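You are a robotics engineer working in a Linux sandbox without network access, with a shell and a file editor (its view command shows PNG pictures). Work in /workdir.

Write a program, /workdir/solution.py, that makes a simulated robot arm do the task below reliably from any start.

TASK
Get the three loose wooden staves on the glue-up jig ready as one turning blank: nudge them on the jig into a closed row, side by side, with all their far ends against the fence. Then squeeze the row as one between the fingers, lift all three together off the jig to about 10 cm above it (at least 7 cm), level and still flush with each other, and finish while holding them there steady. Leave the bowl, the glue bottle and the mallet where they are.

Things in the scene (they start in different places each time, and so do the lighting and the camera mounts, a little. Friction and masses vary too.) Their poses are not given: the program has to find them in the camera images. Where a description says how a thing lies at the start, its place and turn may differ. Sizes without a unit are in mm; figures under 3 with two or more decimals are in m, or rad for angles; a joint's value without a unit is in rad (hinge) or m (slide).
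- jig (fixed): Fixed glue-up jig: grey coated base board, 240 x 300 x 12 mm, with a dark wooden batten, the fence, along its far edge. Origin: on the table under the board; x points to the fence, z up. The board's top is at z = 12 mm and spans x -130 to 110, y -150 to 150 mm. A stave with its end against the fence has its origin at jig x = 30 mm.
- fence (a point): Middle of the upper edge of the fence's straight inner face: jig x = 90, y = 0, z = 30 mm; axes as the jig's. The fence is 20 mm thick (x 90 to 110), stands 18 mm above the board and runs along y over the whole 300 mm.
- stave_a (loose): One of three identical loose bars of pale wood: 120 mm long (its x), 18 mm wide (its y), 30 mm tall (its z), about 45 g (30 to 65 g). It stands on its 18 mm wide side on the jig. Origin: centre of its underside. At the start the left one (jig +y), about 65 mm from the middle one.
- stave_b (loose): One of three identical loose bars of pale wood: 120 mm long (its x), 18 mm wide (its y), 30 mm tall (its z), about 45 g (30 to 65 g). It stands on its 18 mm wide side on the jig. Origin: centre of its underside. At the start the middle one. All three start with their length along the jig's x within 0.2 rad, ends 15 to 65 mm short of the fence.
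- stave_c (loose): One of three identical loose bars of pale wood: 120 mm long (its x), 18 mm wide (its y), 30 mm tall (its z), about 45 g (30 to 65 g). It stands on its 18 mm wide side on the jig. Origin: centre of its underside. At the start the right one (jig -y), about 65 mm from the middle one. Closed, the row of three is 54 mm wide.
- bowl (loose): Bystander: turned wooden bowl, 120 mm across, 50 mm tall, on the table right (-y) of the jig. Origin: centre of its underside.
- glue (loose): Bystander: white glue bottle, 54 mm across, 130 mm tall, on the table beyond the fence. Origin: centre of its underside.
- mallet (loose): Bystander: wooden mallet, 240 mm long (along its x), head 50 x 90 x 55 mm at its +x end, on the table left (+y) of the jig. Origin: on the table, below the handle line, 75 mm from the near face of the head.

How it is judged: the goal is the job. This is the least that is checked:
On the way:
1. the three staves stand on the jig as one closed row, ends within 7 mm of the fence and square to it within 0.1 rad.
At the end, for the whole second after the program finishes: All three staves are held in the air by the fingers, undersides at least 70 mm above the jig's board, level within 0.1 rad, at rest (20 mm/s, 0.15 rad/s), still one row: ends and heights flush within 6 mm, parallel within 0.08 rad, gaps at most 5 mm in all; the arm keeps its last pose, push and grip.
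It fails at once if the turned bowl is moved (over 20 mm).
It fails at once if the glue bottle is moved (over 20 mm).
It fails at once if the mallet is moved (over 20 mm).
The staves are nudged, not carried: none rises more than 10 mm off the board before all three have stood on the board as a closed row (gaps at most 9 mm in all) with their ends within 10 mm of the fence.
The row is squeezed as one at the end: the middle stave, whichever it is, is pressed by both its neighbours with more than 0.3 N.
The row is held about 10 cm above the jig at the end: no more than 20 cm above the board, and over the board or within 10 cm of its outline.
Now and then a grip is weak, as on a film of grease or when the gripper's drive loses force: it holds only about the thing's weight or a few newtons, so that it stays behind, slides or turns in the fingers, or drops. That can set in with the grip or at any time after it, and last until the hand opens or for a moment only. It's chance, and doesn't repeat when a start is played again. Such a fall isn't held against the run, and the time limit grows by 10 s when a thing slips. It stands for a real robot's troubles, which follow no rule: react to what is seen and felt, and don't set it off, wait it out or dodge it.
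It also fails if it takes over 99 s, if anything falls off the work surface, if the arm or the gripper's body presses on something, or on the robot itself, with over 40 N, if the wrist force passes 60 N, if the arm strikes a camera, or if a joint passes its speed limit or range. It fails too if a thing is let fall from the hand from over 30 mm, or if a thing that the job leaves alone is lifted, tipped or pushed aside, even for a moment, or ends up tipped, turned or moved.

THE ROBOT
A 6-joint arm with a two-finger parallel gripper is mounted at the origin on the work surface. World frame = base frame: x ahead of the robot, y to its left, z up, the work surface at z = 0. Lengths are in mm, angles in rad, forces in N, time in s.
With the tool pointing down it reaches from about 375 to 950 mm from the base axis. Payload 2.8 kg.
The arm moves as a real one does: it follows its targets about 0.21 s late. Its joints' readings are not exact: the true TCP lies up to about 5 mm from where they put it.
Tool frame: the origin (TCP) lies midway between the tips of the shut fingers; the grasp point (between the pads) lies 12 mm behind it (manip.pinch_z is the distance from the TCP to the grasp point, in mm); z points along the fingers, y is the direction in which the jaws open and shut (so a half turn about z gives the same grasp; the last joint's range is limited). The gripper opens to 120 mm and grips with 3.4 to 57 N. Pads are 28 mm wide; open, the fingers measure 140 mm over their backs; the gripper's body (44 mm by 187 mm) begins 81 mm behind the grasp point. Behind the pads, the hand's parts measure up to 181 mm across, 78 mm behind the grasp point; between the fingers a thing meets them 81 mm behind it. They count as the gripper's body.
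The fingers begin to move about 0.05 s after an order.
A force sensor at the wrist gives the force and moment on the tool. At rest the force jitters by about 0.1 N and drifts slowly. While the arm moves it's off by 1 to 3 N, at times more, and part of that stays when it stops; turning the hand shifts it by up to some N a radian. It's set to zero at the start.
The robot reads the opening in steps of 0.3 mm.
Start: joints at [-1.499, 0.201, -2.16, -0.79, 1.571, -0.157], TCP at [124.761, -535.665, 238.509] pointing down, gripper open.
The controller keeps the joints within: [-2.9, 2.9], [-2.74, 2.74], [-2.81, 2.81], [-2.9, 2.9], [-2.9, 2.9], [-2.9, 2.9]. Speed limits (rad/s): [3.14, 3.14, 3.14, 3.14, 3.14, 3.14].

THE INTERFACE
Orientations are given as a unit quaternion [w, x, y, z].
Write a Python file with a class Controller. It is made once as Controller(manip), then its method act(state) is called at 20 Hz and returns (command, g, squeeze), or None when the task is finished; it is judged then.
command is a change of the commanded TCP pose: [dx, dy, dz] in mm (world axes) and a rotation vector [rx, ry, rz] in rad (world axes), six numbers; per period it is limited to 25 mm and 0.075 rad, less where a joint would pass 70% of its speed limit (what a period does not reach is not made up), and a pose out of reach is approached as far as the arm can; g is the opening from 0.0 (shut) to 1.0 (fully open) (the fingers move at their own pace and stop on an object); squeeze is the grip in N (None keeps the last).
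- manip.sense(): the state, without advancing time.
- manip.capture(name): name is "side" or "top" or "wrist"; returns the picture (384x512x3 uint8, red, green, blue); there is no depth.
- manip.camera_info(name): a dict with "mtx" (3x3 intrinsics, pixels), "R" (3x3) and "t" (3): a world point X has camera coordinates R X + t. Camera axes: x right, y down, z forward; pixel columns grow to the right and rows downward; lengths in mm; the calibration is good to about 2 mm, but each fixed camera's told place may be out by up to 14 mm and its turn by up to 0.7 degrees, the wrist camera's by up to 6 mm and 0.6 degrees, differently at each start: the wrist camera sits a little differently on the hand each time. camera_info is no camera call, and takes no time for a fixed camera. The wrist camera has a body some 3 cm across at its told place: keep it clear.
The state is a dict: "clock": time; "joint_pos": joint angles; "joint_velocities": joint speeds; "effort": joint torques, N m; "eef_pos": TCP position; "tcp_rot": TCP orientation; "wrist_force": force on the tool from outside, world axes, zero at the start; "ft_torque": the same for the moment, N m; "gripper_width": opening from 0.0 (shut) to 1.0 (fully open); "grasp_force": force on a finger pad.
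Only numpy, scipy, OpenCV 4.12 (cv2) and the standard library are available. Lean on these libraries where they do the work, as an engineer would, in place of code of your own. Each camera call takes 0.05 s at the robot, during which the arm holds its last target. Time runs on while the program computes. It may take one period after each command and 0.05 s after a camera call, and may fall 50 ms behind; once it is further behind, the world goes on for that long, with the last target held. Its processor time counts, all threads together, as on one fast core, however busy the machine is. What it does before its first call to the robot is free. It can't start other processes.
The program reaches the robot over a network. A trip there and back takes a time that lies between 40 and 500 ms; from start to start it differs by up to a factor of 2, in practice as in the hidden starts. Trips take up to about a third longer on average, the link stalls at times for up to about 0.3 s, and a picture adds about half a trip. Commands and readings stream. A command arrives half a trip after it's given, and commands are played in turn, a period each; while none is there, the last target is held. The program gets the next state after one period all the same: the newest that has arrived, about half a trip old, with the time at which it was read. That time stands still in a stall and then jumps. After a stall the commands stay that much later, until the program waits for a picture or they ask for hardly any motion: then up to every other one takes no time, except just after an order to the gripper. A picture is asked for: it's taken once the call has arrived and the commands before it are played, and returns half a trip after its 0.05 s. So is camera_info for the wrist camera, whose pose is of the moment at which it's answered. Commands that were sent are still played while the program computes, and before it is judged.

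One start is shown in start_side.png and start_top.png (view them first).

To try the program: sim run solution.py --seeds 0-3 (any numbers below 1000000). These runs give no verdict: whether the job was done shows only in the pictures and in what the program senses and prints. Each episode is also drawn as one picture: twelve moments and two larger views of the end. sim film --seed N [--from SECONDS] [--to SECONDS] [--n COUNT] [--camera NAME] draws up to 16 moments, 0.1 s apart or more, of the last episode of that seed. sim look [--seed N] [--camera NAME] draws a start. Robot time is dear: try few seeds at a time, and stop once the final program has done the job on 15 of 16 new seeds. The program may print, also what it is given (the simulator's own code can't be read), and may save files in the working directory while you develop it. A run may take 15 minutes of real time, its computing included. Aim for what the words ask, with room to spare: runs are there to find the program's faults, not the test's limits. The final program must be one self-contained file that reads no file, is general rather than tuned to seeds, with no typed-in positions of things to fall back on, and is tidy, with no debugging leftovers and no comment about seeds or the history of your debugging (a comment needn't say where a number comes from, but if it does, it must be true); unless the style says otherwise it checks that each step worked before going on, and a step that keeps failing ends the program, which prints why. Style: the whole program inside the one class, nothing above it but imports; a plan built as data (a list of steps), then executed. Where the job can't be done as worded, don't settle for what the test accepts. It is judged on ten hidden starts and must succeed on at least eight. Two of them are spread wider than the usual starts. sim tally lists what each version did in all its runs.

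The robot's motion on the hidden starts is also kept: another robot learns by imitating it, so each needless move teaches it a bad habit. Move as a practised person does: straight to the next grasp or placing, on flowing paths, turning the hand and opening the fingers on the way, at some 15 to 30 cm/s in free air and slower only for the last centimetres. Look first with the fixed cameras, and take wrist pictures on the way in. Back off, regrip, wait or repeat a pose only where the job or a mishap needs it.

View /workdir/start_side.png

View /workdir/start_top.png

```bash
cd /workdir; ls -la; sim --help; sim run --help; sim look --help; sim film --help; nproc; python3 -V
```

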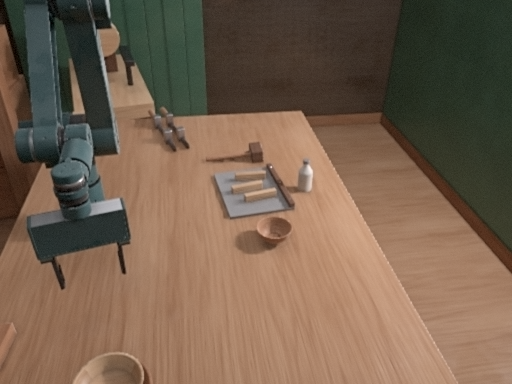

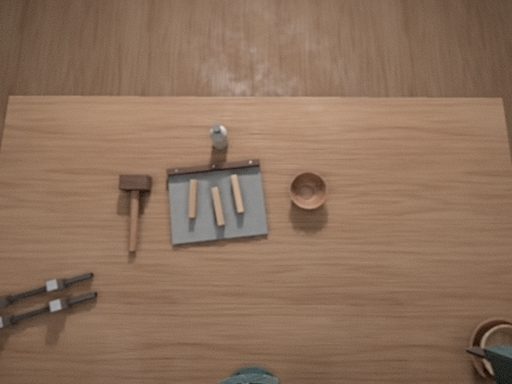

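```text
total 496
drwxr-xr-x  3 agent agent   4096 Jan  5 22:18 .
drwxr-xr-x 23 root  root    4096 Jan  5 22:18 ..
drwxr-xr-x  2 agent agent   4096 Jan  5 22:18 pics
-rw-r--r--  1 agent agent 248027 Jan  1  1970 start_side.png
-rw-r--r--  1 agent agent 242716 Jan  1  1970 start_top.png
usage: sim [-h] {run,look,film,tally} ...

positional arguments:
  {run,look,film,tally}

options:
  -h, --help            show this help message and exit
usage: sim run [-h] [--seeds SEEDS] [--film] program

positional arguments:
  program

options:
  -h, --help     show this help message and exit
  --seeds SEEDS
  --film
usage: sim look [-h] [--seed SEED] [--camera CAMERA]

options:
  -h, --help       show this help message and exit
  --seed SEED
  --camera CAMERA
usage: sim film [-h] [--seed SEED] [--from START] [--to STOP] [--n N]
                [--camera CAMERA]

options:
  -h, --help       show this help message and exit
  --seed SEED
  --from START
  --to STOP
  --n N
  --camera CAMERA
4
Python 3.13.15
```

```bash
cd /workdir; mkdir -p d; cat > probe.py <<'E'
import numpy as np, cv2, pickle, time
class Controller:
    def __init__(s,m):
        s.m=m
        print([a for a in dir(m) if not a.startswith('_')], m.pinch_z)
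        d={}
        print(m.sense())
        for c in ['top','side','wrist']:
            d[c]=(m.capture(c),m.camera_info(c)); print(c,d[c][1], m.sense()['clock'])
        d['s']=m.sense()
        pickle.dump(d,open('d/p_%d.pkl'%int(abs(d['top'][1]['t'][0])*1000),'wb'))
    def act(s,st): return None
E
sim run probe.py --seeds 0-7; ls d pics; sim look --seed 1 --camera wrist
```

```text
seed 0: ran (2.46 s)
  peaks (forces smoothed over 0.04 s; joint_speed as a share of its limit): {'wrist_N': 0.12, 'joint_speed': 0.0}
  printed:
    ['Unreachable', 'camera_info', 'capture', 'pinch_z', 'sense'] 11.5
    {'clock': 0.0, 'joint_pos': array([-1.49945675,  0.20552012, -2.16066245, -0.78562486,  1.57074427,
           -0.15746766]), 'joint_velocities': array([ 2.16529705e-03, -6.41588021e-04, -3.31111276e-03, -3.16692519e-04,
           -7.95431275e-04,  1.77231378e-05]), 'effort': array([ 2.08808509e-02, -2.29638284e+01,  2.36636935e+01, -3.87407195e+00,
            8.61274685e-03,  1.00461537e-02]), 'eef_pos': array([ 124.59524803, -533.96905441,  234.84491915]), 'tcp_rot': array([-0.00357894,  0.78319443, -0.62175772, -0.00331856]), 'wrist_force': array([0., 0., 0.]), 'ft_torque': array([-3.11766288e-05, -4.38665128e-04,  2.65353098e-04]), 'grasp_force': 0.0, 'gripper_width': 0.9996002664890072}
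    top {'mtx': array([[369.17126587,   0.        , 254.71285435],
           [  0.        , 369.17126587, 186.5220629 ],
           [  0.        ,   0.        ,   1.        ]]), 'R': array([[ 1.62934808e-02, -9.99862814e-01,  2.97935285e-03],
           [-9.76884247e-01, -1.65540963e-02, -2.13127029e-01],
           [ 2.13147111e-01,  5.62098296e-04, -9.77019955e-01]]), 't': array([ -20.31156686,  600.77506261, 1079.26191618])} 0.225
    side {'mtx': array([[461.74858304,   0.        , 263.23142707],
           [  0.        , 461.74858304, 194.07881988],
           [  0.        ,   0.        ,   1.        ]]), 'R': array([[ 0.98036383, -0.19634752, -0.01828693],
           [-0.12513015, -0.5477293 , -0.82724547],
           [ 0.1524113 ,  0.81328978, -0.56154298]]), 't': array([-584.86073045,  109.08336993, 1588.2662855 ])} 0.5667
    wrist {'mtx': array([[313.18201197,   0.        , 255.5978916 ],
           [  0.        , 313.18201197, 188.54535418],
           [  0.        ,   0.        ,   1.        ]]), 'R': array([[-9.73863236e-01, -2.27135160e-01,  1.24912987e-04],
           [-2.19972292e-01,  9.43288505e-01,  2.48634244e-01],
           [-5.65914079e-02,  2.42108272e-01, -9.68597438e-01]]), 't': array([ -1.40219429, 498.59723384, 537.70098934])} 1.05
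seed 1: ran (2.52 s)
  peaks (forces smoothed over 0.04 s; joint_speed as a share of its limit): {'wrist_N': 0.12, 'joint_speed': 0.0}
  printed:
    ['Unreachable', 'camera_info', 'capture', 'pinch_z', 'sense'] 11.5
    {'clock': 0.0, 'joint_pos': array([-1.49942471,  0.20554948, -2.16070713, -0.78565675,  1.57075332,
           -0.15738293]), 'joint_velocities': array([ 0.00049031,  0.00053916, -0.00295387,  0.00059059,  0.00386554,
            0.00213118]), 'effort': array([ 2.63463712e-02, -2.29968784e+01,  2.36761677e+01, -3.87032900e+00,
            3.64638223e-02,  2.34351838e-02]), 'eef_pos': array([ 124.61326186, -533.94729354,  234.81495405]), 'tcp_rot': array([-0.00359733,  0.78317795, -0.62177831, -0.00332968]), 'wrist_force': array([0., 0., 0.]), 'ft_torque': array([0.00508438, 0.00338939, 0.00191585]), 'grasp_force': 0.0, 'gripper_width': 0.9996002664890072}
    top {'mtx': array([[369.17126587,   0.        , 254.71285435],
           [  0.        , 369.17126587, 186.5220629 ],
           [  0.        ,   0.        ,   1.        ]]), 'R': array([[-0.11251179, -0.99362984, -0.00639061],
           [-0.96895565,  0.11113825, -0.22084663],
           [ 0.22015005, -0.01865564, -0.97528761]]), 't': array([  59.0469473 ,  590.22889344, 1053.40279404])} 0.2333
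    side {'mtx': array([[461.74858304,   0.        , 263.23142707],
           [  0.        , 461.74858304, 194.07881988],
           [  0.        ,   0.        ,   1.        ]]), 'R': array([[ 0.98488656, -0.17296621, -0.00900887],
           [-0.1038536 , -0.54812644, -0.82992279],
           [ 0.1386106 ,  0.8183154 , -0.55780553]]), 't': array([-581.00911557,  101.01334997, 1594.83551411])} 0.6083
    wrist {'mtx': array([[313.18201197,   0.        , 255.5978916 ],
           [  0.        , 313.18201197, 188.54535418],
           [  0.        ,   0.        ,   1.        ]]), 'R': array([[-9.73863051e-01, -2.27135958e-01,  1.20815487e-04],
           [-2.19973000e-01,  9.43283572e-01,  2.48652332e-01],
           [-5.65918489e-02,  2.42126742e-01, -9.68592795e-01]]), 't': array([ -1.39991004, 498.58719835, 537.69855856])} 1.125
seed 2: ran (2.42 s)
  peaks (forces smoothed over 0.04 s; joint_speed as a share of its limit): {'wrist_N': 0.12, 'joint_speed': 0.0}
  printed:
    ['Unreachable', 'camera_info', 'capture', 'pinch_z', 'sense'] 11.5
    {'clock': 0.0, 'joint_pos': array([-1.49938159,  0.20555057, -2.16068652, -0.78562785,  1.57071847,
           -0.15735722]), 'joint_velocities': array([ 0.00018825, -0.00097312,  0.00065481,  0.00156532,  0.00269189,
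           -0.00176331]), 'effort': array([ 2.09713929e-02, -2.30190950e+01,  2.36627085e+01, -3.87457439e+00,
            1.08996938e-02, -1.81904594e-02]), 'eef_pos': array([ 124.62817669, -533.94582634,  234.81804359]), 'tcp_rot': array([-0.00358889,  0.7831834 , -0.62177141, -0.00334582]), 'wrist_force': array([0., 0., 0.]), 'ft_torque': array([-7.80509750e-05,  7.38649081e-04,  5.57010436e-04]), 'grasp_force': 0.0, 'gripper_width': 0.9996002664890072}
    top {'mtx': array([[369.17126587,   0.        , 254.71285435],
           [  0.        , 369.17126587, 186.5220629 ],
           [  0.        ,   0.        ,   1.        ]]), 'R': array([[ 0.13682668, -0.99059248, -0.00223677],
           [-0.96621556, -0.13296104, -0.22079144],
           [ 0.21841693,  0.03237136, -0.97531848]]), 't': array([ -65.05084797,  594.91968997, 1063.31887508])} 0.2583
    side {'mtx': array([[461.74858304,   0.        , 263.23142707],
           [  0.        , 461.74858304, 194.07881988],
           [  0.        ,   0.        ,   1.        ]]), 'R': array([[ 0.98449557, -0.17345067,  0.02614059],
           [-0.07357104, -0.54359517, -0.83611697],
           [ 0.15923495,  0.82123027, -0.54792798]]), 't': array([-600.46654923,  117.82006286, 1576.0037259 ])} 0.5667
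    wrist {'mtx': array([[313.18201197,   0.        , 255.5978916 ],
           [  0.        , 313.18201197, 188.54535418],
           [  0.        ,   0.        ,   1.        ]]), 'R': array([[-9.73863036e-01, -2.27136020e-01,  1.24219801e-04],
           [-2.19973447e-01,  9.43288935e-01,  2.48631589e-01],
           [-5.65903646e-02,  2.42105789e-01, -9.68598120e-01]]), 't': array([ -1.4023264 , 498.60275819, 537.696706  ])} 1.025
seed 3: ran (2.09 s)
  peaks (forces smoothed over 0.04 s; joint_speed as a share of its limit): {'wrist_N': 0.12, 'joint_speed': 0.0}
  printed:
    ['Unreachable', 'camera_info', 'capture', 'pinch_z', 'sense'] 11.5
    {'clock': 0.0, 'joint_pos': array([-1.49941266,  0.20554481, -2.16071852, -0.78563149,  1.57079644,
           -0.15739981]), 'joint_velocities': array([-0.00021064,  0.0013224 , -0.00062041,  0.00204748,  0.00074572,
           -0.0011945 ]), 'effort': array([-1.23291650e-04, -2.30564210e+01,  2.36570304e+01, -3.84629829e+00,
            2.27930647e-02, -3.64971671e-03]), 'eef_pos': array([ 124.62920466, -533.93365334,  234.80729638]), 'tcp_rot': array([-0.0036237 ,  0.78318682, -0.62176701, -0.0033246 ]), 'wrist_force': array([0., 0., 0.]), 'ft_torque': array([-0.00400265,  0.00062692,  0.00305132]), 'grasp_force': 0.0, 'gripper_width': 0.9996002664890072}
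    top {'mtx': array([[369.17126587,   0.        , 254.71285435],
           [  0.        , 369.17126587, 186.5220629 ],
           [  0.        ,   0.        ,   1.        ]]), 'R': array([[ 1.50357372e-02, -9.99886679e-01,  7.45311263e-04],
           [-9.84760500e-01, -1.49374353e-02, -1.73273282e-01],
           [ 1.73264780e-01,  1.87133844e-03, -9.84873502e-01]]), 't': array([ -29.37266279,  581.16803744, 1115.65771556])} 0.1667
    side {'mtx': array([[461.74858304,   0.        , 263.23142707],
           [  0.        , 461.74858304, 194.07881988],
           [  0.        ,   0.        ,   1.        ]]), 'R': array([[ 0.98626967, -0.1644636 ,  0.01496185],
           [-0.08113828, -0.5614933 , -0.82349369],
           [ 0.14383571,  0.81097287, -0.56712811]]), 't': array([-590.21618648,   80.50584781, 1574.36397266])} 0.4
    wrist {'mtx': array([[313.18201197,   0.        , 255.5978916 ],
           [  0.        , 313.18201197, 188.54535418],
           [  0.        ,   0.        ,   1.        ]]), 'R': array([[-9.73862990e-01, -2.27136218e-01,  1.25807616e-04],
           [-2.19973648e-01,  9.43290663e-01,  2.48624855e-01],
           [-5.65903824e-02,  2.42098870e-01, -9.68599848e-01]]), 't': array([ -1.40295457, 498.60405921, 537.69960153])} 0.7333
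seed 4: ran (2.24 s)
  peaks (forces smoothed over 0.04 s; joint_speed as a share of its limit): {'wrist_N': 0.12, 'joint_speed': 0.0}
  printed:
    ['Unreachable', 'camera_info', 'capture', 'pinch_z', 'sense'] 11.5
    {'clock': 0.0, 'joint_pos': array([-1.49941716,  0.20555082, -2.16069557, -0.7856058 ,  1.57076   ,
           -0.15740199]), 'joint_velocities': array([ 0.00068934,  0.00068575, -0.00157444, -0.00038979,  0.00010627,
            0.00059389]), 'effort': array([ 1.65759539e-02, -2.30386503e+01,  2.36569176e+01, -3.86457955e+00,
           -1.16403199e-02, -1.38274056e-02]), 'eef_pos': array([ 124.61842142, -533.93964011,  234.8094263 ]), 'tcp_rot': array([-0.00361462,  0.78318614, -0.62176784, -0.00334097]), 'wrist_force': array([0., 0., 0.]), 'ft_torque': array([ 0.00071004, -0.00132801,  0.00621443]), 'grasp_force': 0.0, 'gripper_width': 0.9996002664890072}
    top {'mtx': array([[369.17126587,   0.        , 254.71285435],
           [  0.        , 369.17126587, 186.5220629 ],
           [  0.        ,   0.        ,   1.        ]]), 'R': array([[-3.50438272e-02, -9.99356909e-01, -7.59601891e-03],
           [-9.76249174e-01,  3.58575536e-02, -2.13662784e-01],
           [ 2.13797754e-01, -7.19544908e-05, -9.76877943e-01]]), 't': array([   4.1411329 ,  608.7130944 , 1073.10844367])} 0.2
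    side {'mtx': array([[461.74858304,   0.        , 263.23142707],
           [  0.        , 461.74858304, 194.07881988],
           [  0.        ,   0.        ,   1.        ]]), 'R': array([[ 0.97679012, -0.21318105, -0.02085454],
           [-0.13707951, -0.54732863, -0.82561527],
           [ 0.16459124,  0.80931157, -0.56384795]]), 't': array([-595.80518613,  110.0660648 , 1575.04930531])} 0.4333
    wrist {'mtx': array([[313.18201197,   0.        , 255.5978916 ],
           [  0.        , 313.18201197, 188.54535418],
           [  0.        ,   0.        ,   1.        ]]), 'R': array([[-9.73862888e-01, -2.27136654e-01,  1.23724926e-04],
           [-2.19974289e-01,  9.43289224e-01,  2.48629748e-01],
           [-5.65896374e-02,  2.42104068e-01, -9.68598592e-01]]), 't': array([ -1.40137235, 498.59946144, 537.69787762])} 0.8583
seed 5: ran (2.68 s)
  peaks (forces smoothed over 0.04 s; joint_speed as a share of its limit): {'wrist_N': 0.12, 'joint_speed': 0.0}
  printed:
    ['Unreachable', 'camera_info', 'capture', 'pinch_z', 'sense'] 11.5
    {'clock': 0.0, 'joint_pos': array([-1.49941025,  0.20551686, -2.1607039 , -0.78568034,  1.57076609,
           -0.15744224]), 'joint_velocities': array([ 1.61224490e-03,  2.66848825e-03, -2.06636099e-03, -1.47047855e-03,
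            1.97073389e-03, -2.03605908e-05]), 'effort': array([ 1.90689661e-02, -2.30848435e+01,  2.36316731e+01, -3.85296293e+00,
           -1.84048721e-02,  1.16985515e-02]), 'eef_pos': array([ 124.62478632, -533.95568767,  234.8387508 ]), 'tcp_rot': array([-0.00357982,  0.78320099, -0.62174953, -0.00330481]), 'wrist_force': array([0., 0., 0.]), 'ft_torque': array([-0.00598071, -0.00210348, -0.00051024]), 'grasp_force': 0.0, 'gripper_width': 0.9996002664890072}
    top {'mtx': array([[369.17126587,   0.        , 254.71285435],
           [  0.        , 369.17126587, 186.5220629 ],
           [  0.        ,   0.        ,   1.        ]]), 'R': array([[-4.13434479e-02, -9.99144868e-01, -5.01118696e-04],
           [-9.77650226e-01,  4.05574884e-02, -2.06288938e-01],
           [ 2.06132858e-01, -8.03877715e-03, -9.78490993e-01]]), 't': array([   4.43404522,  592.30728899, 1089.67084214])} 0.4333
    side {'mtx': array([[461.74858304,   0.        , 263.23142707],
           [  0.        , 461.74858304, 194.07881988],
           [  0.        ,   0.        ,   1.        ]]), 'R': array([[ 0.98469428, -0.17391873, -0.01137796],
           [-0.10558765, -0.54333077, -0.83285228],
           [ 0.13866661,  0.82130624, -0.55337837]]), 't': array([-565.65321795,  127.68520091, 1610.1573658 ])} 0.75
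    wrist {'mtx': array([[313.18201197,   0.        , 255.5978916 ],
           [  0.        , 313.18201197, 188.54535418],
           [  0.        ,   0.        ,   1.        ]]), 'R': array([[-9.73863119e-01, -2.27135668e-01,  1.21513873e-04],
           [-2.19972622e-01,  9.43283988e-01,  2.48651088e-01],
           [-5.65921528e-02,  2.42125394e-01, -9.68593115e-01]]), 't': array([ -1.40107262, 498.59112863, 537.69854194])} 1.2667
seed 6: ran (2.67 s)
  peaks (forces smoothed over 0.04 s; joint_speed as a share of its limit): {'wrist_N': 0.12, 'joint_speed': 0.0}
  printed:
    ['Unreachable', 'camera_info', 'capture', 'pinch_z', 'sense'] 11.5
    {'clock': 0.0, 'joint_pos': array([-1.49945962,  0.20551159, -2.16070506, -0.78564523,  1.57070782,
           -0.15736275]), 'joint_velocities': array([-0.00035535,  0.00220051, -0.00070704, -0.00058104,  0.00044824,
            0.0007746 ]), 'effort': array([ 8.73868933e-03, -2.30413105e+01,  2.36610409e+01, -3.84096048e+00,
            3.50205947e-02,  1.12347444e-02]), 'eef_pos': array([ 124.58385701, -533.95427769,  234.83413551]), 'tcp_rot': array([-0.0035715 ,  0.78316095, -0.62179983, -0.00333681]), 'wrist_force': array([0., 0., 0.]), 'ft_torque': array([ 0.00073973, -0.00400239,  0.00275979]), 'grasp_force': 0.0, 'gripper_width': 0.9996002664890072}
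    top {'mtx': array([[369.17126587,   0.        , 254.71285435],
           [  0.        , 369.17126587, 186.5220629 ],
           [  0.        ,   0.        ,   1.        ]]), 'R': array([[-0.01390958, -0.9998459 ,  0.0107102 ],
           [-0.9714944 ,  0.01097851, -0.23680817],
           [ 0.23665409, -0.0136988 , -0.97149739]]), 't': array([ -11.59889681,  608.07876589, 1046.5705569 ])} 0.2417
    side {'mtx': array([[461.74858304,   0.        , 263.23142707],
           [  0.        , 461.74858304, 194.07881988],
           [  0.        ,   0.        ,   1.        ]]), 'R': array([[ 0.98136011, -0.19204418,  0.00716677],
           [-0.10130869, -0.54866479, -0.82988161],
           [ 0.16330609,  0.81368666, -0.55789349]]), 't': array([-596.36531017,  113.19324784, 1552.38563518])} 0.5583
    wrist {'mtx': array([[313.18201197,   0.        , 255.5978916 ],
           [  0.        , 313.18201197, 188.54535418],
           [  0.        ,   0.        ,   1.        ]]), 'R': array([[-9.73863186e-01, -2.27135380e-01,  1.21373979e-04],
           [-2.19972389e-01,  9.43284098e-01,  2.48650878e-01],
           [-5.65919016e-02,  2.42125237e-01, -9.68593169e-01]]), 't': array([ -1.40028632, 498.58821858, 537.69894636])} 1.275
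seed 7: ran (2.35 s)
  peaks (forces smoothed over 0.04 s; joint_speed as a share of its limit): {'wrist_N': 0.12, 'joint_speed': 0.0}
  printed:
    ['Unreachable', 'camera_info', 'capture', 'pinch_z', 'sense'] 11.5
    {'clock': 0.0, 'joint_pos': array([-1.49944788,  0.20555192, -2.16071188, -0.78569265,  1.57076026,
           -0.15743187]), 'joint_velocities': array([-1.18094273e-05,  2.03678942e-04, -7.57506164e-04,  9.09530329e-04,
            3.23266142e-03, -1.38238610e-03]), 'effort': array([ 1.59215113e-02, -2.30128943e+01,  2.36406125e+01, -3.81692429e+00,
           -8.41240980e-03, -3.50859019e-02]), 'eef_pos': array([ 124.60298108, -533.95609825,  234.81855704]), 'tcp_rot': array([-0.00358922,  0.78318601, -0.62176827, -0.00331729]), 'wrist_force': array([0., 0., 0.]), 'ft_torque': array([ 0.00471651, -0.00164398, -0.00435477]), 'grasp_force': 0.0, 'gripper_width': 0.9996002664890072}
    top {'mtx': array([[369.17126587,   0.        , 254.71285435],
           [  0.        , 369.17126587, 186.5220629 ],
           [  0.        ,   0.        ,   1.        ]]), 'R': array([[ 0.10715731, -0.99420939,  0.00806269],
           [-0.96514289, -0.10596523, -0.2393127 ],
           [ 0.2387813 ,  0.01786246, -0.97090907]]), 't': array([ -56.95699875,  596.37652828, 1056.18957499])} 0.2
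    side {'mtx': array([[461.74858304,   0.        , 263.23142707],
           [  0.        , 461.74858304, 194.07881988],
           [  0.        ,   0.        ,   1.        ]]), 'R': array([[ 0.98071581, -0.19381451, -0.0251481 ],
           [-0.12892212, -0.54484622, -0.82856604],
           [ 0.14688627,  0.81582997, -0.55932628]]), 't': array([-566.08365922,  112.49567393, 1593.29362444])} 0.5167
    wrist {'mtx': array([[313.18201197,   0.        , 255.5978916 ],
           [  0.        , 313.18201197, 188.54535418],
           [  0.        ,   0.        ,   1.        ]]), 'R': array([[-9.73863259e-01, -2.27135065e-01,  1.20674906e-04],
           [-2.19971951e-01,  9.43282834e-01,  2.48656061e-01],
           [-5.65923412e-02,  2.42130457e-01, -9.68591838e-01]]), 't': array([ -1.3990933 , 498.58453842, 537.69622015])} 0.9667
8 run
d:
p_11598.pkl
p_20311.pkl
p_29372.pkl
p_4141.pkl
p_4434.pkl
p_56956.pkl
p_59046.pkl
p_65050.pkl

pics:
picture: /workdir/pics/look_1.png
```

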